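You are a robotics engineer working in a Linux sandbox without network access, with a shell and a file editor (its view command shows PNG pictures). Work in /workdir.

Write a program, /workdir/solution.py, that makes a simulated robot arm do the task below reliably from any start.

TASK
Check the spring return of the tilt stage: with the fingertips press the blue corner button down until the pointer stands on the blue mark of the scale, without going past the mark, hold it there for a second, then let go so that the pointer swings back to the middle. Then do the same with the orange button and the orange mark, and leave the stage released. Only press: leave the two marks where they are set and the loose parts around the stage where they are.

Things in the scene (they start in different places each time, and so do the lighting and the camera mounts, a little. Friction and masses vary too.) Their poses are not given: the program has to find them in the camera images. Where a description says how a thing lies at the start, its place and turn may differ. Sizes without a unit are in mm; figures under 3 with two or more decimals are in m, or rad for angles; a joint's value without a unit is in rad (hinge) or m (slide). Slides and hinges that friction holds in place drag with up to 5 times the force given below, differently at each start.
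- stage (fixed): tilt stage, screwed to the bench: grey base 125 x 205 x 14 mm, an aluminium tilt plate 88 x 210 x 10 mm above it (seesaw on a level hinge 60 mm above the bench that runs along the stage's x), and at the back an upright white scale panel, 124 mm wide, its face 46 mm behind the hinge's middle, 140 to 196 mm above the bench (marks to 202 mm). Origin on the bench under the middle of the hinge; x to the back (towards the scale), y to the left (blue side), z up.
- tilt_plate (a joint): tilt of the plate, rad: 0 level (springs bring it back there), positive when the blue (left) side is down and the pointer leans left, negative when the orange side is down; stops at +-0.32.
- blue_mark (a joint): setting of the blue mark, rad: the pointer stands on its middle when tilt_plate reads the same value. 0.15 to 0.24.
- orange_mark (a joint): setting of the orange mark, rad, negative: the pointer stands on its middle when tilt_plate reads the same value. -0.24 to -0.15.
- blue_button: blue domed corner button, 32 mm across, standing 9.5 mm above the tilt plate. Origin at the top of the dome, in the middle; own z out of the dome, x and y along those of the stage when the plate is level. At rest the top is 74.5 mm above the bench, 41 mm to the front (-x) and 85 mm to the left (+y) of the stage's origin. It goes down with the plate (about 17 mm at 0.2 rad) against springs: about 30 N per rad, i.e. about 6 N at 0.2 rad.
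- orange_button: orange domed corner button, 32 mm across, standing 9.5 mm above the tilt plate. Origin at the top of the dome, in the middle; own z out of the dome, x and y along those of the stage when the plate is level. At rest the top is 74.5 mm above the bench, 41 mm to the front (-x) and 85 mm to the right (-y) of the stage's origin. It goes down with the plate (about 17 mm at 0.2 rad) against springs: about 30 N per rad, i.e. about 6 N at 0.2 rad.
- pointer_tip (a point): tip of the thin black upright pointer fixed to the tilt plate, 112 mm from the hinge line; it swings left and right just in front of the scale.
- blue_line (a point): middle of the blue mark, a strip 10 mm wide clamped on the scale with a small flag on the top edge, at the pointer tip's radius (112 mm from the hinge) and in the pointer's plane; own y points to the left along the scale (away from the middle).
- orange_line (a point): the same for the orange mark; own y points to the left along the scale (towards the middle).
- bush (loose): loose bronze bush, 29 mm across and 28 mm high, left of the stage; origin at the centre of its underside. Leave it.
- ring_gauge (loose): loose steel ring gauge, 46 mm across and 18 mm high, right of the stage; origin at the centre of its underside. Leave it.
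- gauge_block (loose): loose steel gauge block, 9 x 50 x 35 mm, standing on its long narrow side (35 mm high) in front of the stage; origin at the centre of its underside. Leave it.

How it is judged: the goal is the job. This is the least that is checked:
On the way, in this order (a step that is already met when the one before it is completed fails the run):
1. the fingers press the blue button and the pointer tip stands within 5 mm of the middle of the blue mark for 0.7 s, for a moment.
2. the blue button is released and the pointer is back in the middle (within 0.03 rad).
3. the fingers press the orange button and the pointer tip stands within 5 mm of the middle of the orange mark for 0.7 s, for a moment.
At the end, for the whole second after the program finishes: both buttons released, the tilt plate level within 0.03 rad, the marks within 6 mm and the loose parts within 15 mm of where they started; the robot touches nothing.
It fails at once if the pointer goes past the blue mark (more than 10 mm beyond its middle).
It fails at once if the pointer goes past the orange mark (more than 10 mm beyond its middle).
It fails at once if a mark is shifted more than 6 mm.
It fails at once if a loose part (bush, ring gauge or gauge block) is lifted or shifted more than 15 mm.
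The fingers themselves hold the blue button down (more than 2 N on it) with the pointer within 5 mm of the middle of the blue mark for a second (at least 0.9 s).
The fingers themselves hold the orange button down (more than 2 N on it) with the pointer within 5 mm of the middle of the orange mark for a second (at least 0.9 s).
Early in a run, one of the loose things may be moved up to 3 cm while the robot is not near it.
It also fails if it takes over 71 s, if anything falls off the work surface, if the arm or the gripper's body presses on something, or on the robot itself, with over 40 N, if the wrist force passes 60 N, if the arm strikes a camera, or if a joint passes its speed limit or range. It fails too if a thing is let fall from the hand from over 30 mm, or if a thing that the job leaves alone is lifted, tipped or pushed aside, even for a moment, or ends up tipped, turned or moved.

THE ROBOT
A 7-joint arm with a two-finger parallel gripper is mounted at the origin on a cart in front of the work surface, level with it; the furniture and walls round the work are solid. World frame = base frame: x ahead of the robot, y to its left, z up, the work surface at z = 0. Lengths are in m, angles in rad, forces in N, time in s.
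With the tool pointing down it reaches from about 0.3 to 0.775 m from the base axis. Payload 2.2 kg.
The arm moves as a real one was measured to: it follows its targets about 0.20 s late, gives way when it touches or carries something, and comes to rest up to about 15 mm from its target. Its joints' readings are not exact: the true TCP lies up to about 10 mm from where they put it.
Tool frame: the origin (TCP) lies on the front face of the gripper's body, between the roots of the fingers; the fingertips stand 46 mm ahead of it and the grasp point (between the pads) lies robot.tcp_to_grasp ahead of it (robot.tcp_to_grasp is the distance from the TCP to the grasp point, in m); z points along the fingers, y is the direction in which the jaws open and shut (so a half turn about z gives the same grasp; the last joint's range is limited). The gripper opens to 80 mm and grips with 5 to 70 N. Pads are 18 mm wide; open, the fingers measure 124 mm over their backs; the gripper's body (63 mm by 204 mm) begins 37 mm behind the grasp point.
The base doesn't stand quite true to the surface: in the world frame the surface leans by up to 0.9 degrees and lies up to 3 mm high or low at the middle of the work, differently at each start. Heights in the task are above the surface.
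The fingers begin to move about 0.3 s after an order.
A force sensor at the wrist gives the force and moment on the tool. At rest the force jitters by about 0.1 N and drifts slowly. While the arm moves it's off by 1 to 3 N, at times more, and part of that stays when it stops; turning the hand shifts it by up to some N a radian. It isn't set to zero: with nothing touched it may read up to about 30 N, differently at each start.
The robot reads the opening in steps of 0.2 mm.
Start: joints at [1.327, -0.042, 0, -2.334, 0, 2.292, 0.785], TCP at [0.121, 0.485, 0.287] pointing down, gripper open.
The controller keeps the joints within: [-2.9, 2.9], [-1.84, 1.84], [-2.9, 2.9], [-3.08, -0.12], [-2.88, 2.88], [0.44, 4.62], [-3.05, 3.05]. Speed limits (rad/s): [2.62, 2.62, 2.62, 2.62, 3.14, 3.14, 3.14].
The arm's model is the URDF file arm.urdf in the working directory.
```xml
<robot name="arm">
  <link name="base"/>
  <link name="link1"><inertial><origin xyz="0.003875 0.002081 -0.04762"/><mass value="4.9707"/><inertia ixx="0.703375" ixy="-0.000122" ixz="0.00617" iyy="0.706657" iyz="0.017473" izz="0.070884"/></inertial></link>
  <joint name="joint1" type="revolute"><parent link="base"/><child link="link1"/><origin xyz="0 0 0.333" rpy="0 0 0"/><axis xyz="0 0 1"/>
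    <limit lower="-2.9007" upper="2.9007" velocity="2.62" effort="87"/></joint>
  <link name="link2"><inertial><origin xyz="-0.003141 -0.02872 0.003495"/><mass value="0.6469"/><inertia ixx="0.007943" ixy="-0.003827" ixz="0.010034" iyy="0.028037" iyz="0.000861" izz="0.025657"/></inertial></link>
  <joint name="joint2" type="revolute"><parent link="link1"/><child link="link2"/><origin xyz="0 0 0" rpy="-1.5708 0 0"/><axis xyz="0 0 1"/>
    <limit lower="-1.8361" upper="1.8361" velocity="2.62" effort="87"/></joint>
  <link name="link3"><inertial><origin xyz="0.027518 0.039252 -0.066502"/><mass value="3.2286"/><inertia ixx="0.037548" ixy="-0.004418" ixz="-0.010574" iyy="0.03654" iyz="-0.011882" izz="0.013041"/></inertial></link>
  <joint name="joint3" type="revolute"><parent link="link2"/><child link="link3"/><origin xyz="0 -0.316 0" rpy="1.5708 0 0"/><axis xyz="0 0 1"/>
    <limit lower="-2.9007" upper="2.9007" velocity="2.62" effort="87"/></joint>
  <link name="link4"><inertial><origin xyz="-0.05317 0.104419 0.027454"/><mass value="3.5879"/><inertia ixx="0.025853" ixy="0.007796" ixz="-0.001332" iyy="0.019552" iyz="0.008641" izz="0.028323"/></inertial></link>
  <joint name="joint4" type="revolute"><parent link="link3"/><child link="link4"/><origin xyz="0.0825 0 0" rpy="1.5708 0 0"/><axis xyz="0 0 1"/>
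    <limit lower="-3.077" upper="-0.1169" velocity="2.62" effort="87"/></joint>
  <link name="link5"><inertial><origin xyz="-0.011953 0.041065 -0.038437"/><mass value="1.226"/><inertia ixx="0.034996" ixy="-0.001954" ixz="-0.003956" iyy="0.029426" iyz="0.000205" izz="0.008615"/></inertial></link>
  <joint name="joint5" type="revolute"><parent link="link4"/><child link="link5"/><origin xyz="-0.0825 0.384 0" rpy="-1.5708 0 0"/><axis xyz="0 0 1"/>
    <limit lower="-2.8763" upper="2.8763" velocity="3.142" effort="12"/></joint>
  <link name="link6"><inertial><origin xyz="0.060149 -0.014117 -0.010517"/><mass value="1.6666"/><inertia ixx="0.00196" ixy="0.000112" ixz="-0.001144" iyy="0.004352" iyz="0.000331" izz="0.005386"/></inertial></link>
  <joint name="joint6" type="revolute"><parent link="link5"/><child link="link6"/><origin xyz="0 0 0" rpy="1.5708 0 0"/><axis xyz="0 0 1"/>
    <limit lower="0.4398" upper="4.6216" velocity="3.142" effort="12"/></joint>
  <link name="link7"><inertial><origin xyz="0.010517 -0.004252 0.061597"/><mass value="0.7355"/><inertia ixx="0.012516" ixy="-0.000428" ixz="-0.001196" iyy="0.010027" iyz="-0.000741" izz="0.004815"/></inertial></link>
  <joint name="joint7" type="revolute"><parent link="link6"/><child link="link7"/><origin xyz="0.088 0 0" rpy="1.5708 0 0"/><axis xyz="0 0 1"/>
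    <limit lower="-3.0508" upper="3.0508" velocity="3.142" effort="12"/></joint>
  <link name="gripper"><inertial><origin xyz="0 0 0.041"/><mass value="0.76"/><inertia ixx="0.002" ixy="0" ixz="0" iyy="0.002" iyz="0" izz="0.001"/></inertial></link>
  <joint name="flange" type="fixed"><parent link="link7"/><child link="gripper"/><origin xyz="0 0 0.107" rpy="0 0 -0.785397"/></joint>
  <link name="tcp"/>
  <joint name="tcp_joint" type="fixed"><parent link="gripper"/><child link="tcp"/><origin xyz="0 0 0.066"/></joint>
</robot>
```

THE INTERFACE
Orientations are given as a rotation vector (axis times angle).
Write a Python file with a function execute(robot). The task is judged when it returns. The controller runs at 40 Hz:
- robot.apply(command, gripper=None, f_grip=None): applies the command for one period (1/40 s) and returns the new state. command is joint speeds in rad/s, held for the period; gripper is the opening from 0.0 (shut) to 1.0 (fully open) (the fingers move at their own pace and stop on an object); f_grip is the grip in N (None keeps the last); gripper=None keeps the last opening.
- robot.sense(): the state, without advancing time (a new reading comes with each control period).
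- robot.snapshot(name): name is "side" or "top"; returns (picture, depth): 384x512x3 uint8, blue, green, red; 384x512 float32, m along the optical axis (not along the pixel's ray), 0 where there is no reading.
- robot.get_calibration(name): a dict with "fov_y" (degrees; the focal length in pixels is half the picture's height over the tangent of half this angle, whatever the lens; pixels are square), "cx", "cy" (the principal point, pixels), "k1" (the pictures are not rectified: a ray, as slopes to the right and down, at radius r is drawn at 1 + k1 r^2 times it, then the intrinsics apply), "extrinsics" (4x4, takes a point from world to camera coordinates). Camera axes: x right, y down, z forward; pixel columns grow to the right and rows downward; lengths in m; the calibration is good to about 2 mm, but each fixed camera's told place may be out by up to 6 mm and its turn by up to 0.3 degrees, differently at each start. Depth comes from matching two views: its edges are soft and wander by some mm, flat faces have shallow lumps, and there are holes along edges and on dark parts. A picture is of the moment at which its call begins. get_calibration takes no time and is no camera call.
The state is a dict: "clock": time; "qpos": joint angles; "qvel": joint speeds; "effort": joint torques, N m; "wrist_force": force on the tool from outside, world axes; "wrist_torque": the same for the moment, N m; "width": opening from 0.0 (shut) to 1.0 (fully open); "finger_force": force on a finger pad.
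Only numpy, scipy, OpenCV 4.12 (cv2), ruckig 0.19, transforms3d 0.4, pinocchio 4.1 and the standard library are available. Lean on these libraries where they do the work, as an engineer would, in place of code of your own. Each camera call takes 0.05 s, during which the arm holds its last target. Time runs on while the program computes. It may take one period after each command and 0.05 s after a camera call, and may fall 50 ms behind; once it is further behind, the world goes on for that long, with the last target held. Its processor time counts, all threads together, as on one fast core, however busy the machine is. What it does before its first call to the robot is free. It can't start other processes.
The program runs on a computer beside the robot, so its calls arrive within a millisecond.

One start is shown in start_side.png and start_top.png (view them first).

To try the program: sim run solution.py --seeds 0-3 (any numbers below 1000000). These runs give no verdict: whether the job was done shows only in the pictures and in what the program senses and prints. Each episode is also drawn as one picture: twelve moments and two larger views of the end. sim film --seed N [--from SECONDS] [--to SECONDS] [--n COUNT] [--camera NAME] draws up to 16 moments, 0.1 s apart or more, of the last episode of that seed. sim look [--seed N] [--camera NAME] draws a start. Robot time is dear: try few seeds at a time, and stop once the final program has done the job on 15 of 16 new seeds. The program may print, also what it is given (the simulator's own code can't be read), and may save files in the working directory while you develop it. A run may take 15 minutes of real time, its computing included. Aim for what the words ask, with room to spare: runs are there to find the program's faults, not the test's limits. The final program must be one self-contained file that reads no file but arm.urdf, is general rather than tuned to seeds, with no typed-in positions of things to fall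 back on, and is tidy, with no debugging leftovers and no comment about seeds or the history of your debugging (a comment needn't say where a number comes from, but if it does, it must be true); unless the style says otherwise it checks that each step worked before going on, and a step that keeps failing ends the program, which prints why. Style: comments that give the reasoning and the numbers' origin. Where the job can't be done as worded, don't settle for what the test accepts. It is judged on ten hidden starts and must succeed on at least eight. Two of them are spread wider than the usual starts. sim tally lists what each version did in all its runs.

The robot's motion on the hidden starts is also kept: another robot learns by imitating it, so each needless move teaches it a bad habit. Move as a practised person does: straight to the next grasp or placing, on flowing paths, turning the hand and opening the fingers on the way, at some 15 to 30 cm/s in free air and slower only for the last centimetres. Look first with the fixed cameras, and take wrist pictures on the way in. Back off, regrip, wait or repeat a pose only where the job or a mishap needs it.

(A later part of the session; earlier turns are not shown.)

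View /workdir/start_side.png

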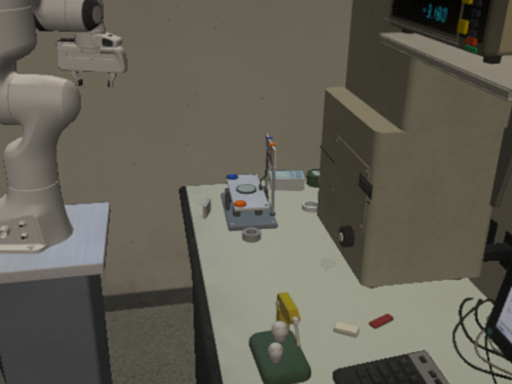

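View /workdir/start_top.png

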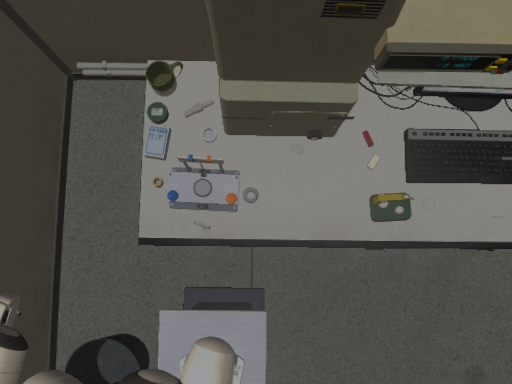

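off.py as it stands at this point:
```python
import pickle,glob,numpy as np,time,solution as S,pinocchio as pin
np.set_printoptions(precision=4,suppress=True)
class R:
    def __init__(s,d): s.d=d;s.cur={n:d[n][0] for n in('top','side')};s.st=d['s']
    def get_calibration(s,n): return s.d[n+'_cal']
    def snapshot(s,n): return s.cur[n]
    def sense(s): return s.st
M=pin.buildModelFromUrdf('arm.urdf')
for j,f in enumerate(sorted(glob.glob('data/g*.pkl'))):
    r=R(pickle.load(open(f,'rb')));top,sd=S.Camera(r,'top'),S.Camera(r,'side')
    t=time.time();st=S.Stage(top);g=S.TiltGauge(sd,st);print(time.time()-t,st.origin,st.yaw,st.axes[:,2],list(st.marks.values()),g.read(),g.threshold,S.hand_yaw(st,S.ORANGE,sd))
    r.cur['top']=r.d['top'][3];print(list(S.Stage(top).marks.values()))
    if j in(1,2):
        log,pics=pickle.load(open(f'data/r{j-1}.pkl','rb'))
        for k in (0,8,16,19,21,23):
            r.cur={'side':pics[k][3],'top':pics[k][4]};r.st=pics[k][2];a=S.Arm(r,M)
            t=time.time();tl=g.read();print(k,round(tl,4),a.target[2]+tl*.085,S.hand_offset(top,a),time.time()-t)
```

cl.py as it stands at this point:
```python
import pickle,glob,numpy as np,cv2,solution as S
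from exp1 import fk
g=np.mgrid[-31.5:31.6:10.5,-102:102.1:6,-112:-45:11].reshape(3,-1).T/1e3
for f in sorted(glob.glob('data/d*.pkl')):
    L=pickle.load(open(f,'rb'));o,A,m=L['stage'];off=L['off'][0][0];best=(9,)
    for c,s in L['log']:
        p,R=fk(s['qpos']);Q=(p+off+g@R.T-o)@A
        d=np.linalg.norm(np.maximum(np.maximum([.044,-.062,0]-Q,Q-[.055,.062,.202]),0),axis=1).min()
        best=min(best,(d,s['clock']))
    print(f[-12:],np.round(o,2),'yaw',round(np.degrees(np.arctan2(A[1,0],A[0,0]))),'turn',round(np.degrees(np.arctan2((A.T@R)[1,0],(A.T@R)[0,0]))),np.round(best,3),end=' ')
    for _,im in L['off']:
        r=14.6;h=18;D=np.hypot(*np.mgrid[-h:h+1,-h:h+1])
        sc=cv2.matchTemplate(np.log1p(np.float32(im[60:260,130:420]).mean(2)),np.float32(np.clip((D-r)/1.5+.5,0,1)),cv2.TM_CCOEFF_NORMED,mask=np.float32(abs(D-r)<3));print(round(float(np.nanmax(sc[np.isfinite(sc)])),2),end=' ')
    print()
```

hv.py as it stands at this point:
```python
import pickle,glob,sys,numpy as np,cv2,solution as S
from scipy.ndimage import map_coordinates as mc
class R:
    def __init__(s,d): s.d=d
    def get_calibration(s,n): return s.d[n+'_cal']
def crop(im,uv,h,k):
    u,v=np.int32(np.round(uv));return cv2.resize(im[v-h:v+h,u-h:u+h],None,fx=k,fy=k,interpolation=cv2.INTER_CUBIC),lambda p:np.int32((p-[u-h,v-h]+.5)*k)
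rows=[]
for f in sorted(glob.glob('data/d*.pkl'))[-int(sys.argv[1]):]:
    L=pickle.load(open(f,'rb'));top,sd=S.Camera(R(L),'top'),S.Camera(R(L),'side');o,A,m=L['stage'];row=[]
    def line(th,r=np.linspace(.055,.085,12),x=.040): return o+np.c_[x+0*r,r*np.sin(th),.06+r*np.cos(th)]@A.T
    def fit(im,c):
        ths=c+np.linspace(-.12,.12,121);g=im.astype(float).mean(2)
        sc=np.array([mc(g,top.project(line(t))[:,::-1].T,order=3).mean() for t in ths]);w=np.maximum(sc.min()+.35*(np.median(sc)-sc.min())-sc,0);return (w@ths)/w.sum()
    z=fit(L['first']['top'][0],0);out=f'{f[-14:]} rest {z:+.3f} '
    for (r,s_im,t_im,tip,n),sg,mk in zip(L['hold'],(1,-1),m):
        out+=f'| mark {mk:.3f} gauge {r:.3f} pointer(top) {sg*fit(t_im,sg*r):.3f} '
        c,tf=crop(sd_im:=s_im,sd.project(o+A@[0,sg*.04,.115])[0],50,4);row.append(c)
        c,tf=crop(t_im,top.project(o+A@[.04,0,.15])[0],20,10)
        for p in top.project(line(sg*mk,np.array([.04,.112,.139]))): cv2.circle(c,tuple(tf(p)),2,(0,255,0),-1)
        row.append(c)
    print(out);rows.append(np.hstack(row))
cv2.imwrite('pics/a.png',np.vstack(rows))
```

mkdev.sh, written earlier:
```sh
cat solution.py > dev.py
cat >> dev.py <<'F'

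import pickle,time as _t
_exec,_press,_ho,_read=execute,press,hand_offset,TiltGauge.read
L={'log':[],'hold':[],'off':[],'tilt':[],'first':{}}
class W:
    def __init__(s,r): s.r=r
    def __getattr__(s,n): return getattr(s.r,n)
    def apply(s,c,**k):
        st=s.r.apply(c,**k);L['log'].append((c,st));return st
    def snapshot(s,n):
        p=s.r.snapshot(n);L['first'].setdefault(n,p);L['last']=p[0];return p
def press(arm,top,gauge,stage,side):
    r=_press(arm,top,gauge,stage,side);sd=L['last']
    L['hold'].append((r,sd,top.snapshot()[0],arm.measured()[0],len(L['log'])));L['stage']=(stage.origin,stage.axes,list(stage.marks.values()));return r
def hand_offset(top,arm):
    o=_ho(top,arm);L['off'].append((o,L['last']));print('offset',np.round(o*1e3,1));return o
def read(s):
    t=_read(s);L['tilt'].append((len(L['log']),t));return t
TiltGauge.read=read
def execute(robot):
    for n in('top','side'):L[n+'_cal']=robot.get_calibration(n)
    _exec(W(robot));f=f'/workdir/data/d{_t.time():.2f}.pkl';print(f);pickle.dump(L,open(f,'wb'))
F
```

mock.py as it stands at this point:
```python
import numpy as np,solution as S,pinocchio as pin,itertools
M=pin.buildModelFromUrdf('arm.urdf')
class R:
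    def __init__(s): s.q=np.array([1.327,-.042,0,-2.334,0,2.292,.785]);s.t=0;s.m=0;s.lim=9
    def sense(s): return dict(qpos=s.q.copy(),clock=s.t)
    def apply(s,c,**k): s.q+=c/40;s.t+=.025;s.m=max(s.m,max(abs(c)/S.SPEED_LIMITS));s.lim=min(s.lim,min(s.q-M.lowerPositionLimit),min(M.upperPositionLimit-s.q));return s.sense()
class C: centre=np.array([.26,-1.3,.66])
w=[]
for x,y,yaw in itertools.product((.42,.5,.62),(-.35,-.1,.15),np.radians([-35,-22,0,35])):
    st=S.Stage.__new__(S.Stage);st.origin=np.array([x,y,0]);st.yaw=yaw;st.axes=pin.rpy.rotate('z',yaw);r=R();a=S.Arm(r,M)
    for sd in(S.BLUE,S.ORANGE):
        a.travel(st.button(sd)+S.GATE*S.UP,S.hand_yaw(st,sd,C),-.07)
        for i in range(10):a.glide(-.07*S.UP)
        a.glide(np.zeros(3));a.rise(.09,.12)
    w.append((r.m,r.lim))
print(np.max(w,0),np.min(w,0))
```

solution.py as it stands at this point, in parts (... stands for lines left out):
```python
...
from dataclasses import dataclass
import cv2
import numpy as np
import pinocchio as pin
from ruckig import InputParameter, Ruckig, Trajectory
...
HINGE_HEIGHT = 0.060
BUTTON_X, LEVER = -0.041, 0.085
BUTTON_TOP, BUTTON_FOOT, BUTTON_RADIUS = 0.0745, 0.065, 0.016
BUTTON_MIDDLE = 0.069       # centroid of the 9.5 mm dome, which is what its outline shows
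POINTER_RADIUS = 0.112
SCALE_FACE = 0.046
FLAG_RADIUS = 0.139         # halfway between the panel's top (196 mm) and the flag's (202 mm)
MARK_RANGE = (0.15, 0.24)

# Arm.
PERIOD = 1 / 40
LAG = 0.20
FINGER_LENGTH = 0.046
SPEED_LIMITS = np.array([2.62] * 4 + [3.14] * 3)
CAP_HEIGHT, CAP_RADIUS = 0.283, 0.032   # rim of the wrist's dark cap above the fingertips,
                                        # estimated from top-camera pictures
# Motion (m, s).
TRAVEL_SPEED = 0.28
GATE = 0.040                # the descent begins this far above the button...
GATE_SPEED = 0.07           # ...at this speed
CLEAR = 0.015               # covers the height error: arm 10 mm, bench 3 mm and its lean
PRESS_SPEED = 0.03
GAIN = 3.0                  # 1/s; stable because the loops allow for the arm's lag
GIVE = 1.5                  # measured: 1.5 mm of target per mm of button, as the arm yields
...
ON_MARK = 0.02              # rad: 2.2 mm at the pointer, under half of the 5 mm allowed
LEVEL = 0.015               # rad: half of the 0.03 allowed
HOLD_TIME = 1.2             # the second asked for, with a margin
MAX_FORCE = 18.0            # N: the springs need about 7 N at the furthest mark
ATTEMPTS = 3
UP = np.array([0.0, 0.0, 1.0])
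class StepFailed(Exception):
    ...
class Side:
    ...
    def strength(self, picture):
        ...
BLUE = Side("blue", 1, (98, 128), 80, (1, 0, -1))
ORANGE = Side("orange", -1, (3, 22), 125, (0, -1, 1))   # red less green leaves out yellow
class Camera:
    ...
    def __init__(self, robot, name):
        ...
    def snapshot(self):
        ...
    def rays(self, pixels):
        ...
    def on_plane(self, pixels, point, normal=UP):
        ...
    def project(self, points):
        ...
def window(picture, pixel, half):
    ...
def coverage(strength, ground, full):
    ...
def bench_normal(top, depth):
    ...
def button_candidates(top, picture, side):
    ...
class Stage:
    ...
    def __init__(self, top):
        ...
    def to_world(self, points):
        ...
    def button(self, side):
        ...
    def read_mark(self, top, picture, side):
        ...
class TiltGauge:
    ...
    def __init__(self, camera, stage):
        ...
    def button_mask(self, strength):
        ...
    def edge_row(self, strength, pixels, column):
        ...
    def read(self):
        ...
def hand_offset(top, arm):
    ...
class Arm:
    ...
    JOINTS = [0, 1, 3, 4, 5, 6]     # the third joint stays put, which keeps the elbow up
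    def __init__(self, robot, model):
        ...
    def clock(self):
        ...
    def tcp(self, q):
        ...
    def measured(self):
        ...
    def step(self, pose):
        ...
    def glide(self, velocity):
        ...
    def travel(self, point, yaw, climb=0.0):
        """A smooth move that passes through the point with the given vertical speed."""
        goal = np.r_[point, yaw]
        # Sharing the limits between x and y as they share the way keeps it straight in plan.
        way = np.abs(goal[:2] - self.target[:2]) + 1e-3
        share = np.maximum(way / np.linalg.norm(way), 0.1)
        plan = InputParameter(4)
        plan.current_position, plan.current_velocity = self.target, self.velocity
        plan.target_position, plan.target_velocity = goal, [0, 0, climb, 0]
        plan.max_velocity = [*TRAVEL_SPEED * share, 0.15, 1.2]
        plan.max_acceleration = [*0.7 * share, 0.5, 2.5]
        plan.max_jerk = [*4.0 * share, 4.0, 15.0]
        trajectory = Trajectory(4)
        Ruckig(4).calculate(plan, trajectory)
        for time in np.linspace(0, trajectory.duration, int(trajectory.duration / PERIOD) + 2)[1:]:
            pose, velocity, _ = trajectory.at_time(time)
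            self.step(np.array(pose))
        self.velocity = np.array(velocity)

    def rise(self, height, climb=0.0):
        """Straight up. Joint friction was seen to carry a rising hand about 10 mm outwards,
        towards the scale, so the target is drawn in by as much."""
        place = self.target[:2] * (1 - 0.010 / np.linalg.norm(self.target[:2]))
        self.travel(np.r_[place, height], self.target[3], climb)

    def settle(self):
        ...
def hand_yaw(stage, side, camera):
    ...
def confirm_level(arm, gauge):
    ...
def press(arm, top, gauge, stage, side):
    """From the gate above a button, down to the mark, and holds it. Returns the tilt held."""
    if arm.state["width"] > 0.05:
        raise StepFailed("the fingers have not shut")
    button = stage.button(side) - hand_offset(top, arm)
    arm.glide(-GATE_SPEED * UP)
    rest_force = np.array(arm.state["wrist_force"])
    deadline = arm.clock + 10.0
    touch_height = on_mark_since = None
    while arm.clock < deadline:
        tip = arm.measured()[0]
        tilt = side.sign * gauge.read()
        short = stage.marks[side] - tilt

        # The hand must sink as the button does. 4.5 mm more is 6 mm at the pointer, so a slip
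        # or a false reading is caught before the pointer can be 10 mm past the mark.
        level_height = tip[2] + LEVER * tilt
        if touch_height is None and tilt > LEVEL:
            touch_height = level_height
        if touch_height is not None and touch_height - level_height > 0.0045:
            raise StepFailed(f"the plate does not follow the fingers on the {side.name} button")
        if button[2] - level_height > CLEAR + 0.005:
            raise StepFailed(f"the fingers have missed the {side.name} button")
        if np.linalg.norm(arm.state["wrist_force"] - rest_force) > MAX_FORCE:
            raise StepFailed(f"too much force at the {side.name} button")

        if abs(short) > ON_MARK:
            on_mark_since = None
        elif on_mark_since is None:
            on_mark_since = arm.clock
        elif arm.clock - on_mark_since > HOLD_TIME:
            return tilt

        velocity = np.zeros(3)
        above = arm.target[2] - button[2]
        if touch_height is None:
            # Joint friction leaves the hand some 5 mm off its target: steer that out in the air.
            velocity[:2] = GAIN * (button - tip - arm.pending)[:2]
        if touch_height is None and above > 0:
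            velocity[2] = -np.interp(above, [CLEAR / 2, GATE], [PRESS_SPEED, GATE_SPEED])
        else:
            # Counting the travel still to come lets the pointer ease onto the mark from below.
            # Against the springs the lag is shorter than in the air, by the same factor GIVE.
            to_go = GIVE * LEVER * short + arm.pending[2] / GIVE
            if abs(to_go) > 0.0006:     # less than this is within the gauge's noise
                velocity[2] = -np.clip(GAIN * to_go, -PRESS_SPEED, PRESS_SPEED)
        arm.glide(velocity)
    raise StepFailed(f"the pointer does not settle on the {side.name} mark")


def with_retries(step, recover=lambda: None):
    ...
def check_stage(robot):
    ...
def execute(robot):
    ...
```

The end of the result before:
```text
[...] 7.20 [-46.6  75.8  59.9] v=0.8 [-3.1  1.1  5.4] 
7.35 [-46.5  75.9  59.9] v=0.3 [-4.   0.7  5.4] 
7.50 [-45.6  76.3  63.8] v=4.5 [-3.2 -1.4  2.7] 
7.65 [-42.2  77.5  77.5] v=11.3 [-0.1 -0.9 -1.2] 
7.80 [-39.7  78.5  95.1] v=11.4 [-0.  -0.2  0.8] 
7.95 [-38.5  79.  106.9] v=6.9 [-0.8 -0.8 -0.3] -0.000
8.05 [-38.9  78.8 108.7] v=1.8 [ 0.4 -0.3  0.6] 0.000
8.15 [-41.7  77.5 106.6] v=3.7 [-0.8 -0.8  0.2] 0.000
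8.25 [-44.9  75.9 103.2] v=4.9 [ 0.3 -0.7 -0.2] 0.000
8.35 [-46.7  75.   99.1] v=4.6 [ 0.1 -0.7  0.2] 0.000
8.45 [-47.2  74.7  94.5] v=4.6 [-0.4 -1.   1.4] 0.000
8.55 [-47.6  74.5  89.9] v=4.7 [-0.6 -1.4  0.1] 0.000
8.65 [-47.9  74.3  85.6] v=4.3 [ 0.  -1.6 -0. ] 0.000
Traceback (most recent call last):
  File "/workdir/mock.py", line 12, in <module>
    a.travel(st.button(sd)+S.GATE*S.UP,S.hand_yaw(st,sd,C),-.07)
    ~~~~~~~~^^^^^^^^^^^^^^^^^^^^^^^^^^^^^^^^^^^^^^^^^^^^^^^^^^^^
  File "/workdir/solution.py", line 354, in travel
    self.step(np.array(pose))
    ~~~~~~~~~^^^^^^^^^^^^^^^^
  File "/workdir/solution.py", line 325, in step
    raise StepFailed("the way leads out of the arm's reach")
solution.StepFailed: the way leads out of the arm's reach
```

```bash
cd /workdir; python - <<'E'
s=open('mock.py').read()
s=s.replace("    for sd in(S.BLUE,S.ORANGE):\n        a.travel(st.button(sd)+S.GATE*S.UP,S.hand_yaw(st,sd,C),-.07)\n","    for sd in(S.BLUE,S.ORANGE):\n        try:a.travel(st.button(sd)+S.GATE*S.UP,S.hand_yaw(st,sd,C),-.07)\n        except S.StepFailed: print(x,y,round(yaw,2),sd.name,a.target.round(2),r.q.round(2),r.m);break\n").replace("(.42,.5,.62),(-.35,-.1,.15)","(.42,.46,.5,.62),(-.35,-.28,-.1,.15)")
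open('mock.py','w').write(s)
E
python mock.py
```

```text
0.42 -0.35 0.0 blue [0.24 0.13 0.18 0.69] [ 0.48 -0.67  0.   -3.08 -0.    2.41  0.57] 0.3810350049421064
0.42 -0.35 0.61 blue [0.21 0.18 0.19 1.04] [ 0.72 -0.72  0.   -3.07 -0.    2.36  0.46] 0.3502596474630699
0.42 -0.28 0.61 blue [0.22 0.17 0.19 1.01] [ 0.66 -0.69  0.   -3.07 -0.    2.39  0.44] 0.35775757530501406
0.46 -0.35 0.61 blue [0.23 0.15 0.19 1.02] [ 0.58 -0.69  0.   -3.07 -0.    2.38  0.35] 0.3718815589386732
0.46 -0.28 0.61 blue [0.26 0.1  0.18 0.95] [ 0.38 -0.64  0.   -3.08 -0.    2.44  0.22] 0.38228932572466695
[0.55383597 0.6843841 ] [0.22323676 0.00042267]
```

```bash
cd /workdir; python - <<'E'
s=open('solution.py').read()
def rep(a,b):
    global s
    assert s.count(a)==1,a
    s=s.replace(a,b)
rep('''        # Sharing the limits between x and y as they share the way keeps it straight in plan.
        way = np.abs(goal[:2] - self.target[:2]) + 1e-3
        share = np.maximum(way / np.linalg.norm(way), 0.1)
''','''        start, way = self.target[:2], goal[:2] - self.target[:2]
        length = max(np.linalg.norm(way), 1e-6)
        # Sharing the limits between x and y as they share the way keeps it straight in plan...
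        share = np.maximum(np.abs(way) / length, 0.1)
        # ...but a line that cuts too near the base is bowed outwards in its middle.
        nearest = start + way * np.clip(-start @ way / length ** 2, 0, 1)
        bow = nearest * max(INNER_REACH / np.linalg.norm(nearest) - 1, 0)
''')
rep('''            pose, velocity, _ = trajectory.at_time(time)
            self.step(np.array(pose))
        self.velocity = np.array(velocity)
''','''            pose, velocity, _ = np.array(trajectory.at_time(time))
            progress = (pose[:2] - start) @ way / length ** 2
            pose[:2] += bow * np.sin(np.pi * progress) ** 2
            self.step(pose)
        self.velocity = velocity
''')
rep('''FINGER_LENGTH = 0.046
''','''FINGER_LENGTH = 0.046
INNER_REACH = 0.33          # by the model the elbow meets its limit at about 0.28 m
''')
rep('''        place = self.target[:2] * (1''','''        self.velocity = np.zeros(4)     # after a failed press, go no further down
        place = self.target[:2] * (1''')
rep('''        # The hand must sink as the button does. 4.5 mm more is 6 mm at the pointer, so a slip
        # or a false reading is caught before the pointer can be 10 mm past the mark.
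''','''        # The hand must sink as the button does. Pressing 10 mm off centre accounts for up to
        # 2.5 mm more; well beyond that, the fingers have slipped or the reading is false.
''')
rep('''# Motion (m, s).''','''
# Motion (m, s).''')
open('solution.py','w').write(s)
E
python mock.py; python off.py | head -2; awk 'length>100' solution.py; sim run solution.py --seeds 2000-2007
```

```text
[0.5543209  0.68449283] [0.22327663 0.08319612]
0.02281808853149414 [ 0.5755 -0.0143 -0.0004] 0.3126039954394131 [ 0.0107 -0.004   0.9999] [0.1641337279382896, 0.20246167484654673] 0.0 61.0 0.3126039954394131
[0.16360760511416106, 0.20286962183429547]
        count, labels, stats, _ = cv2.connectedComponentsWithStats(np.uint8(strength > self.threshold))
    centre = np.average(pixels[half:-half, half:-half].reshape(-1, 2), axis=0, weights=weight.ravel())
seed 2000: ran (13.47 s)
  peaks (forces smoothed over 0.04 s; joint_speed as a share of its limit): {'wrist_N': 8.98, 'joint_speed': 0.29}
  printed:
    blue mark at 0.185 rad: held at 0.183 rad, -0.2 mm from its middle
    blue released: plate back at +0.000 rad
    orange mark at 0.237 rad: held at 0.232 rad, -0.6 mm from its middle
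    orange released: plate back at +0.000 rad
seed 2001: ran (13.82 s)
  peaks (forces smoothed over 0.04 s; joint_speed as a share of its limit): {'wrist_N': 7.1, 'joint_speed': 0.31}
  printed:
    blue mark at 0.191 rad: held at 0.187 rad, -0.4 mm from its middle
    blue released: plate back at -0.000 rad
    orange mark at 0.179 rad: held at 0.174 rad, -0.5 mm from its middle
    orange released: plate back at -0.001 rad
seed 2002: ran (13.42 s)
  peaks (forces smoothed over 0.04 s; joint_speed as a share of its limit): {'wrist_N': 7.51, 'joint_speed': 0.4}
  printed:
    blue mark at 0.193 rad: held at 0.191 rad, -0.3 mm from its middle
    blue released: plate back at -0.000 rad
    orange mark at 0.186 rad: held at 0.183 rad, -0.3 mm from its middle
    orange released: plate back at -0.001 rad
seed 2003: ran (13.25 s)
  peaks (forces smoothed over 0.04 s; joint_speed as a share of its limit): {'wrist_N': 7.59, 'joint_speed': 0.25}
  printed:
    blue mark at 0.151 rad: held at 0.149 rad, -0.2 mm from its middle
    blue released: plate back at +0.000 rad
    orange mark at 0.205 rad: held at 0.201 rad, -0.5 mm from its middle
    orange released: plate back at +0.000 rad
seed 2004: ran (12.9 s)
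  peaks (forces smoothed over 0.04 s; joint_speed as a share of its limit): {'wrist_N': 6.55, 'joint_speed': 0.28}
  printed:
    blue mark at 0.175 rad: held at 0.173 rad, -0.2 mm from its middle
    blue released: plate back at -0.000 rad
    orange mark at 0.165 rad: held at 0.164 rad, -0.1 mm from its middle
    orange released: plate back at -0.000 rad
seed 2005: ran (13.17 s)
  peaks (forces smoothed over 0.04 s; joint_speed as a share of its limit): {'wrist_N': 5.98, 'joint_speed': 0.29}
  printed:
    blue mark at 0.164 rad: held at 0.159 rad, -0.6 mm from its middle
    blue released: plate back at -0.000 rad
    orange mark at 0.160 rad: held at 0.157 rad, -0.2 mm from its middle
    orange released: plate back at +0.000 rad
seed 2006: ran (13.82 s)
  peaks (forces smoothed over 0.04 s; joint_speed as a share of its limit): {'wrist_N': 8.55, 'joint_speed': 0.32}
  printed:
    blue mark at 0.233 rad: held at 0.229 rad, -0.5 mm from its middle
    blue released: plate back at +0.000 rad
    orange mark at 0.188 rad: held at 0.185 rad, -0.4 mm from its middle
    orange released: plate back at -0.000 rad
seed 2007: ran (13.75 s)
  peaks (forces smoothed over 0.04 s; joint_speed as a share of its limit): {'wrist_N': 8.15, 'joint_speed': 0.28}
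  printed:
    blue mark at 0.221 rad: held at 0.218 rad, -0.4 mm from its middle
    blue released: plate back at +0.000 rad
    orange mark at 0.206 rad: held at 0.203 rad, -0.3 mm from its middle
    orange released: plate back at +0.000 rad
seed 2000 drawn, picture: /workdir/pics/film_22_2000.png
seed 2001 drawn, picture: /workdir/pics/film_22_2001.png
seed 2002 drawn, picture: /workdir/pics/film_22_2002.png
seed 2003 drawn, picture: /workdir/pics/film_22_2003.png
seed 2004 drawn, picture: /workdir/pics/film_22_2004.png
seed 2005 drawn, picture: /workdir/pics/film_22_2005.png
seed 2006 drawn, picture: /workdir/pics/film_22_2006.png
seed 2007 drawn, picture: /workdir/pics/film_22_2007.png
8 run
```

```bash
cd /workdir; sim film --seed 2000 --from 4 --to 13.4 --n 12 --camera side; sed -n '1,75p;255,480p' solution.py
```

View /workdir/pics/film_22_2002.png

```text
picture: /workdir/pics/part_0_2000.png
"""Check the spring return of the tilt stage: press each button to its mark, hold, let go.

The top camera finds the stage and reads the two marks before the arm moves. The shut
fingertips then press each button while the side camera measures the plate's tilt. The pointer
is hardly a pixel wide, but it is fixed to the plate, so the tilt is read from the near rim of
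the orange button instead, which moves by some 40 pixels per rad.
"""
from dataclasses import dataclass

import cv2
import numpy as np
import pinocchio as pin
from ruckig import InputParameter, Ruckig, Trajectory

# Stage, from the task's figures (m, in the stage's frame).
HINGE_HEIGHT = 0.060
BUTTON_X, LEVER = -0.041, 0.085
BUTTON_TOP, BUTTON_FOOT, BUTTON_RADIUS = 0.0745, 0.065, 0.016
BUTTON_MIDDLE = 0.069       # centroid of the 9.5 mm dome, which is what its outline shows
POINTER_RADIUS = 0.112
SCALE_FACE = 0.046
FLAG_RADIUS = 0.139         # halfway between the panel's top (196 mm) and the flag's (202 mm)
MARK_RANGE = (0.15, 0.24)

# Arm.
PERIOD = 1 / 40
LAG = 0.20
FINGER_LENGTH = 0.046
INNER_REACH = 0.33          # by the model the elbow meets its limit at about 0.28 m
SPEED_LIMITS = np.array([2.62] * 4 + [3.14] * 3)
CAP_HEIGHT, CAP_RADIUS = 0.283, 0.032   # rim of the wrist's dark cap above the fingertips,
                                        # estimated from top-camera pictures

# Motion (m, s).
TRAVEL_SPEED = 0.28
GATE = 0.040                # the descent begins this far above the button...
GATE_SPEED = 0.07           # ...at this speed
CLEAR = 0.015               # covers the height error: arm 10 mm, bench 3 mm and its lean
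PRESS_SPEED = 0.03
GAIN = 3.0                  # 1/s; stable because the loops allow for the arm's lag
GIVE = 1.5                  # measured: 1.5 mm of target per mm of button, as the arm yields

# Checks.
ON_MARK = 0.02              # rad: 2.2 mm at the pointer, under half of the 5 mm allowed
LEVEL = 0.015               # rad: half of the 0.03 allowed
HOLD_TIME = 1.2             # the second asked for, with a margin
MAX_FORCE = 18.0            # N: the springs need about 7 N at the furthest mark
ATTEMPTS = 3

UP = np.array([0.0, 0.0, 1.0])


class StepFailed(Exception):
    """A step's check failed; the message says why."""


@dataclass(frozen=True)
class Side:
    name: str
    sign: int       # of the stage's y at this button, and of the tilt when it is pressed
    hues: tuple     # OpenCV hue range
    palest: int     # least saturation: below a hazy button's, above the bench's in warm light
    mix: tuple      # weights on blue, green and red that give zero for grey

    def strength(self, picture):
        """How much of this colour each pixel has; linear, so edge pixels show their share."""
        return picture @ np.array(self.mix, float)


BLUE = Side("blue", 1, (98, 128), 80, (1, 0, -1))
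ORANGE = Side("orange", -1, (3, 22), 125, (0, -1, 1))   # red less green leaves out yellow


# ---------------------------------------------------------------- seeing

        row = self.edge_row(strength, pixels, np.interp(row, self.track[:, 1], self.track[:, 0]))
        return float(np.interp(row, self.track[:, 1], self.tilts))


def hand_offset(top, arm):
    """Where the top camera sees the hand, less where the joints put it (level part only).

    Each may be off by 10 mm, on a dome of 16 mm radius. The fingers are hidden from above, but
    the wrist's dark cap lies on their axis, and aiming by it cancels most of both errors.
    """
    tip, rotation = arm.measured()
    cap = tip - CAP_HEIGHT * rotation[:, 2]
    radius = CAP_RADIUS * top.focal / (top.centre[2] - cap[2])
    half, search = round(radius) + 3, 11    # 11 pixels are 24 mm at the cap's height
    distance = np.hypot(*np.mgrid[-half:half + 1, -half:half + 1])
    template = np.float32(np.clip((distance - radius) / 1.5 + 0.5, 0, 1))
    patch, pixels = window(top.snapshot()[0], top.project(cap)[0], half + search)
    grey = np.log1p(np.float32(patch).mean(axis=2))
    band = np.float32(np.abs(distance - radius) < 3)    # the rim only, not what lies round it
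    score = cv2.matchTemplate(grey, template, cv2.TM_CCOEFF_NORMED, mask=band)
    if not score.max() > 0.5:   # a true match scores about 0.8
        print("the top camera does not find the wrist: aiming by the joints alone")
        return np.zeros(3)
    weight = np.maximum(score - 0.85 * score.max(), 0)
    centre = np.average(pixels[half:-half, half:-half].reshape(-1, 2), axis=0, weights=weight.ravel())
    return top.on_plane(centre, cap)[0] - cap


# ---------------------------------------------------------------- moving

class Arm:
    """Moves the shut fingertips, pointing down. A pose is (x, y, z, yaw)."""

    JOINTS = [0, 1, 3, 4, 5, 6]     # the third joint stays put, which keeps the elbow up

    def __init__(self, robot, model):
        self.robot, self.model, self.data = robot, model, model.createData()
        self.frame = model.getFrameId("tcp")
        self.state = robot.sense()
        self.q = np.array(self.state["qpos"], float)
        tip, rotation = self.measured()
        self.target = np.r_[tip, np.arctan2(rotation[1, 0], rotation[0, 0])]
        self.velocity = np.zeros(4)
        self.pending = np.zeros(3)  # travel ordered but, with the lag, not yet made

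    @property
    def clock(self):
        return self.state["clock"]

    def tcp(self, q):
        pin.framesForwardKinematics(self.model, self.data, q)
        placement = self.data.oMf[self.frame]
        return placement.translation.copy(), placement.rotation.copy()

    def measured(self):
        """The fingertips' position and the tool's rotation, by the joints' readings."""
        position, rotation = self.tcp(np.array(self.state["qpos"], float))
        return position + FINGER_LENGTH * rotation[:, 2], rotation

    def step(self, pose):
        """Orders a nearby pose for one period."""
        wanted = pin.rpy.rpyToMatrix(np.pi, 0, pose[3])
        q = self.q.copy()
        for _ in range(2):
            position, rotation = self.tcp(q)
            error = np.r_[pose[:3] + FINGER_LENGTH * UP - position, pin.log3(wanted @ rotation.T)]
            jacobian = pin.computeFrameJacobian(self.model, self.data, q, self.frame,
                                                pin.LOCAL_WORLD_ALIGNED)
            q[self.JOINTS] += np.linalg.solve(jacobian[:, self.JOINTS], error)
        speeds = (q - self.q) / PERIOD
        if (np.any(np.abs(speeds) > 0.9 * SPEED_LIMITS) or np.any(q < self.model.lowerPositionLimit)
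                or np.any(q > self.model.upperPositionLimit)):
            raise StepFailed("the way leads out of the arm's reach")
        before = self.clock
        self.state = self.robot.apply(speeds, gripper=0.0, f_grip=15.0)
        self.pending *= np.exp(-(self.clock - before) / LAG)
        self.pending += pose[:3] - self.target[:3]
        self.q, self.target = q, np.array(pose)

    def glide(self, velocity):
        """Moves for the 0.1 s of one picture and two periods, making up for the picture's pause."""
        self.velocity = np.r_[velocity, 0]
        for _ in range(2):
            self.step(self.target + self.velocity * 2 * PERIOD)

    def travel(self, point, yaw, climb=0.0):
        """A smooth move that passes through the point with the given vertical speed."""
        goal = np.r_[point, yaw]
        start, way = self.target[:2], goal[:2] - self.target[:2]
        length = max(np.linalg.norm(way), 1e-6)
        # Sharing the limits between x and y as they share the way keeps it straight in plan...
        share = np.maximum(np.abs(way) / length, 0.1)
        # ...but a line that cuts too near the base is bowed outwards in its middle.
        nearest = start + way * np.clip(-start @ way / length ** 2, 0, 1)
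        bow = nearest * max(INNER_REACH / np.linalg.norm(nearest) - 1, 0)
        plan = InputParameter(4)
        plan.current_position, plan.current_velocity = self.target, self.velocity
        plan.target_position, plan.target_velocity = goal, [0, 0, climb, 0]
        plan.max_velocity = [*TRAVEL_SPEED * share, 0.15, 1.2]
        plan.max_acceleration = [*0.7 * share, 0.5, 2.5]
        plan.max_jerk = [*4.0 * share, 4.0, 15.0]
        trajectory = Trajectory(4)
        Ruckig(4).calculate(plan, trajectory)
        for time in np.linspace(0, trajectory.duration, int(trajectory.duration / PERIOD) + 2)[1:]:
            pose, velocity, _ = np.array(trajectory.at_time(time))
            progress = (pose[:2] - start) @ way / length ** 2
            pose[:2] += bow * np.sin(np.pi * progress) ** 2
            self.step(pose)
        self.velocity = velocity

    def rise(self, height, climb=0.0):
        """Straight up. Joint friction was seen to carry a rising hand about 10 mm outwards,
        towards the scale, so the target is drawn in by as much."""
        self.velocity = np.zeros(4)     # after a failed press, go no further down
        place = self.target[:2] * (1 - 0.010 / np.linalg.norm(self.target[:2]))
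        self.travel(np.r_[place, height], self.target[3], climb)

    def settle(self):
        """Lets the lagging arm finish its move."""
        for _ in range(round(2 * LAG / PERIOD)):
            self.step(self.target)


# ---------------------------------------------------------------- the job

def hand_yaw(stage, side, camera):
    """The gripper's 204 mm body lies along the plate, 55 mm in front of the scale.

    Over the orange button it could hide the rim from the side camera, so there it is kept 25
    degrees off the line of sight. A clockwise turn swings its inner end towards the pointer, so
    that way is taken only for up to 12 degrees, which uses 21 mm of the room.
    """
    if side is BLUE:
        return stage.yaw
    sight = stage.button(side) - camera.centre
    in_line = np.arctan2(sight[1], sight[0]) - np.pi / 2
    clockwise, anticlockwise = in_line - np.radians(25), in_line + np.radians(25)
    if stage.yaw - clockwise < np.radians(12):
        return min(stage.yaw, clockwise)
    return max(stage.yaw, anticlockwise)


def confirm_level(arm, gauge):
    """Checks that the springs have brought the plate back, waiting only if they have not."""
    deadline = arm.clock + 2.0
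    while abs(tilt := gauge.read()) > LEVEL:
        if arm.clock > deadline:
            raise StepFailed(f"the released plate stays at {tilt:+.3f} rad: no spring return")
        arm.glide(np.zeros(3))
    return tilt


def press(arm, top, gauge, stage, side):
    """From the gate above a button, down to the mark, and holds it. Returns the tilt held."""
    if arm.state["width"] > 0.05:
        raise StepFailed("the fingers have not shut")
    button = stage.button(side) - hand_offset(top, arm)
    arm.glide(-GATE_SPEED * UP)
    rest_force = np.array(arm.state["wrist_force"])
    deadline = arm.clock + 10.0
    touch_height = on_mark_since = None
    while arm.clock < deadline:
        tip = arm.measured()[0]
        tilt = side.sign * gauge.read()
        short = stage.marks[side] - tilt

        # The hand must sink as the button does. Pressing 10 mm off centre accounts for up to
        # 2.5 mm more; well beyond that, the fingers have slipped or the reading is false.
        level_height = tip[2] + LEVER * tilt
        if touch_height is None and tilt > LEVEL:
            touch_height = level_height
        if touch_height is not None and touch_height - level_height > 0.0045:
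            raise StepFailed(f"the plate does not follow the fingers on the {side.name} button")
        if button[2] - level_height > CLEAR + 0.005:
            raise StepFailed(f"the fingers have missed the {side.name} button")
        if np.linalg.norm(arm.state["wrist_force"] - rest_force) > MAX_FORCE:
            raise StepFailed(f"too much force at the {side.name} button")

        if abs(short) > ON_MARK:
            on_mark_since = None
        elif on_mark_since is None:
            on_mark_since = arm.clock
        elif arm.clock - on_mark_since > HOLD_TIME:
            return tilt

        velocity = np.zeros(3)
        above = arm.target[2] - button[2]
        if touch_height is None:
            # Joint friction leaves the hand some 5 mm off its target: steer that out in the air.
            velocity[:2] = GAIN * (button - tip - arm.pending)[:2]
        if touch_height is None and above > 0:
            velocity[2] = -np.interp(above, [CLEAR / 2, GATE], [PRESS_SPEED, GATE_SPEED])
        else:
            # Counting the travel still to come lets the pointer ease onto the mark from below.
            # Against the springs the lag is shorter than in the air, by the same factor GIVE.
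            to_go = GIVE * LEVER * short + arm.pending[2] / GIVE
            if abs(to_go) > 0.0006:     # less than this is within the gauge's noise
                velocity[2] = -np.clip(GAIN * to_go, -PRESS_SPEED, PRESS_SPEED)
        arm.glide(velocity)
    raise StepFailed(f"the pointer does not settle on the {side.name} mark")


def with_retries(step, recover=lambda: None):
    """Runs a step, recovering after each failure; the last failure ends the program."""
    for attempt in range(1, ATTEMPTS + 1):
        try:
            return step()
        except StepFailed as failure:
            print(f"attempt {attempt}: {failure}")
            recover()
            if attempt == ATTEMPTS:
                raise


def check_stage(robot):
    model = pin.buildModelFromUrdf("arm.urdf")
    top, side_camera = Camera(robot, "top"), Camera(robot, "side")
    stage = with_retries(lambda: Stage(top))
    gauge = with_retries(lambda: TiltGauge(side_camera, stage))
    arm = Arm(robot, model)

    for side in (BLUE, ORANGE):
        gate = stage.button(side) + GATE * UP
        arm.travel(gate, hand_yaw(stage, side, side_camera), climb=-GATE_SPEED)
        if side is ORANGE:
            print(f"blue released: plate back at {confirm_level(arm, gauge):+.3f} rad")
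```

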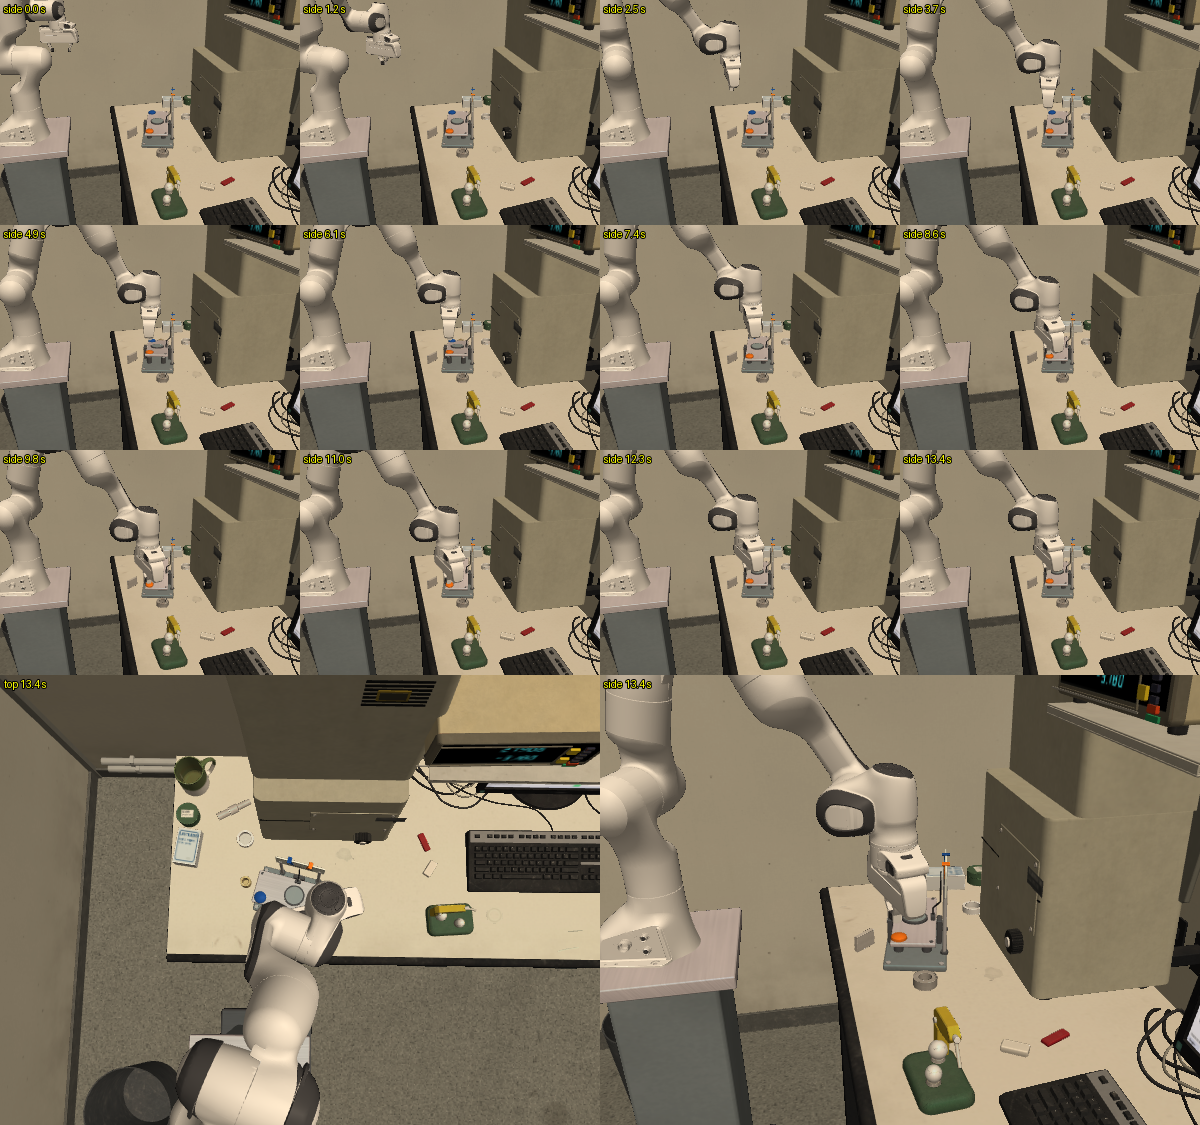

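```bash
cd /workdir; sim run solution.py --seeds 2008-2015 | grep -v drawn; sh mkdev.sh; sed -i 's/np.radians(12)/np.radians(19)/' dev.py; sim run dev.py --seeds 0; python cl.py | tail -1; python hv.py 1 >/dev/null; sim tally
```

View /workdir/pics/a.png

```text
seed 2008: ran (13.57 s)
  peaks (forces smoothed over 0.04 s; joint_speed as a share of its limit): {'wrist_N': 7.04, 'joint_speed': 0.5}
  printed:
    blue mark at 0.200 rad: held at 0.196 rad, -0.5 mm from its middle
    blue released: plate back at +0.000 rad
    orange mark at 0.203 rad: held at 0.201 rad, -0.3 mm from its middle
    orange released: plate back at +0.000 rad
seed 2009: ran (13.1 s)
  peaks (forces smoothed over 0.04 s; joint_speed as a share of its limit): {'wrist_N': 8.49, 'joint_speed': 0.31}
  printed:
    blue mark at 0.157 rad: held at 0.155 rad, -0.3 mm from its middle
    blue released: plate back at -0.000 rad
    orange mark at 0.221 rad: held at 0.218 rad, -0.4 mm from its middle
    orange released: plate back at -0.001 rad
seed 2010: ran (13.9 s)
  peaks (forces smoothed over 0.04 s; joint_speed as a share of its limit): {'wrist_N': 8.51, 'joint_speed': 0.37}
  printed:
    blue mark at 0.227 rad: held at 0.224 rad, -0.3 mm from its middle
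    blue released: plate back at +0.000 rad
    orange mark at 0.207 rad: held at 0.205 rad, -0.3 mm from its middle
    orange released: plate back at +0.000 rad
seed 2011: ran (13.97 s)
  peaks (forces smoothed over 0.04 s; joint_speed as a share of its limit): {'wrist_N': 8.9, 'joint_speed': 0.31}
  printed:
    blue mark at 0.233 rad: held at 0.230 rad, -0.3 mm from its middle
    blue released: plate back at -0.000 rad
    orange mark at 0.161 rad: held at 0.157 rad, -0.5 mm from its middle
    orange released: plate back at -0.000 rad
seed 2012: ran (14.02 s)
  peaks (forces smoothed over 0.04 s; joint_speed as a share of its limit): {'wrist_N': 8.97, 'joint_speed': 0.31}
  printed:
    blue mark at 0.150 rad: held at 0.147 rad, -0.3 mm from its middle
    blue released: plate back at +0.000 rad
    orange mark at 0.235 rad: held at 0.234 rad, -0.2 mm from its middle
    orange released: plate back at -0.000 rad
seed 2013: ran (13.55 s)
  peaks (forces smoothed over 0.04 s; joint_speed as a share of its limit): {'wrist_N': 7.72, 'joint_speed': 0.32}
  printed:
    blue mark at 0.202 rad: held at 0.199 rad, -0.3 mm from its middle
    blue released: plate back at -0.001 rad
    orange mark at 0.165 rad: held at 0.160 rad, -0.5 mm from its middle
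    orange released: plate back at -0.000 rad
seed 2014: ran (13.45 s)
  peaks (forces smoothed over 0.04 s; joint_speed as a share of its limit): {'wrist_N': 6.92, 'joint_speed': 0.26}
  printed:
    blue mark at 0.181 rad: held at 0.178 rad, -0.4 mm from its middle
    blue released: plate back at +0.000 rad
    orange mark at 0.168 rad: held at 0.164 rad, -0.4 mm from its middle
    orange released: plate back at +0.000 rad
seed 2015: ran (14.32 s)
  peaks (forces smoothed over 0.04 s; joint_speed as a share of its limit): {'wrist_N': 8.78, 'joint_speed': 0.32}
  printed:
    blue mark at 0.237 rad: held at 0.234 rad, -0.3 mm from its middle
    blue released: plate back at -0.000 rad
    orange mark at 0.201 rad: held at 0.198 rad, -0.4 mm from its middle
    orange released: plate back at -0.001 rad
8 run
seed 0: ran (14.0 s)
  peaks (forces smoothed over 0.04 s; joint_speed as a share of its limit): {'wrist_N': 8.78, 'joint_speed': 0.26}
  printed:
    offset [ 4.6 -0.1  0. ]
    blue mark at 0.227 rad: held at 0.224 rad, -0.3 mm from its middle
    blue released: plate back at -0.000 rad
    offset [ 4.  -0.9  0. ]
    orange mark at 0.195 rad: held at 0.192 rad, -0.4 mm from its middle
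    orange released: plate back at -0.000 rad
    /workdir/data/d1799217155.54.pkl
seed 0 drawn, picture: /workdir/pics/film_31_0.png
1 run
17155.54.pkl [ 0.58 -0.15 -0.  ] yaw -20 turn -18 [0.014 8.225] 0.82 0.87 
version 1, grab.py: 4 runs, on seeds 0-3; peak wrist force 0 N, highest fall 0 mm, largest shift of a thing to be left alone 0 mm
version 2, exp1.py: 2 runs, on seeds 2-3; peak wrist force 9 N, highest fall 0 mm, largest shift of a thing to be left alone 0 mm
version 3, dev.py: 2 runs, on seeds 0-1; peak wrist force 10 N, highest fall 0 mm, largest shift of a thing to be left alone 0 mm
version 4, dev.py: 4 runs, on seeds 103,112,120-121; peak wrist force 9 N, highest fall 0 mm, largest shift of a thing to be left alone 0 mm
version 5, dev.py: 1 runs, on seeds 100; peak wrist force 9 N, highest fall 0 mm, largest shift of a thing to be left alone 0 mm
version 6, dev2.py: 1 runs, on seeds 112; peak wrist force 7 N, highest fall 0 mm, largest shift of a thing to be left alone 0 mm
version 7, solution.py as it stands: 16 runs, on seeds 2000-2015; peak wrist force 9 N, highest fall 0 mm, largest shift of a thing to be left alone 0 mm
version 8, dev.py: 1 runs, on seeds 0; peak wrist force 9 N, highest fall 0 mm, largest shift of a thing to be left alone 0 mm
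```

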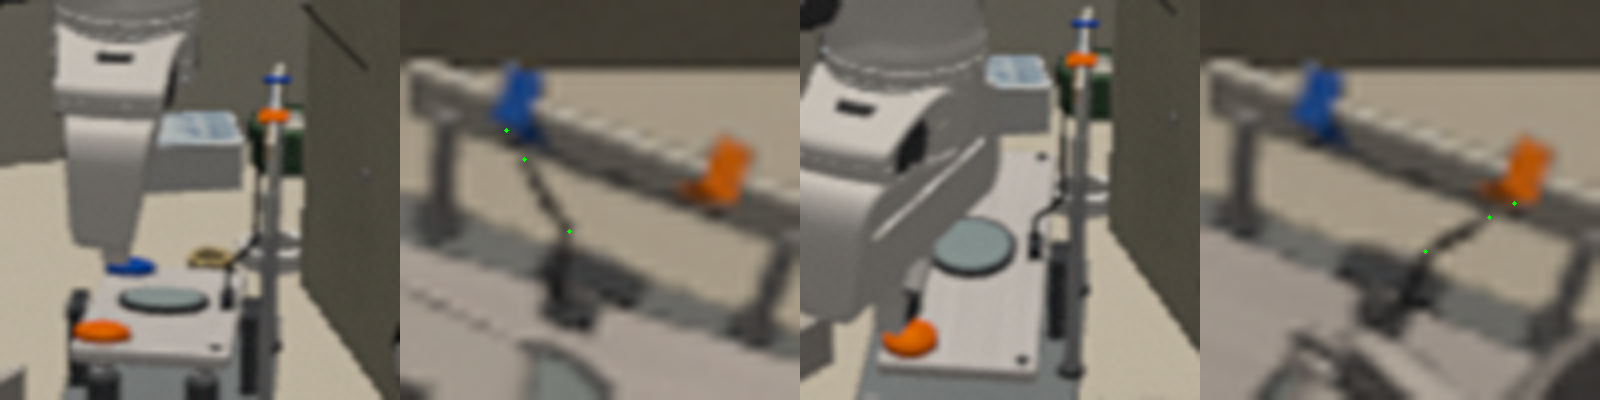

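```bash
cd /workdir; rm -rf data __pycache__ a.py an.py cl.py dev.py dev2.py exp1.py grab.py hv.py mkdev.sh mock.py off.py p.py px.py rec.py v.py v2.py; ls; sim tally | grep stands
```

```text
arm.urdf
pics
solution.py
start_side.png
start_top.png
version 7, solution.py as it stands: 16 runs, on seeds 2000-2015; peak wrist force 9 N, highest fall 0 mm, largest shift of a thing to be left alone 0 mm
```

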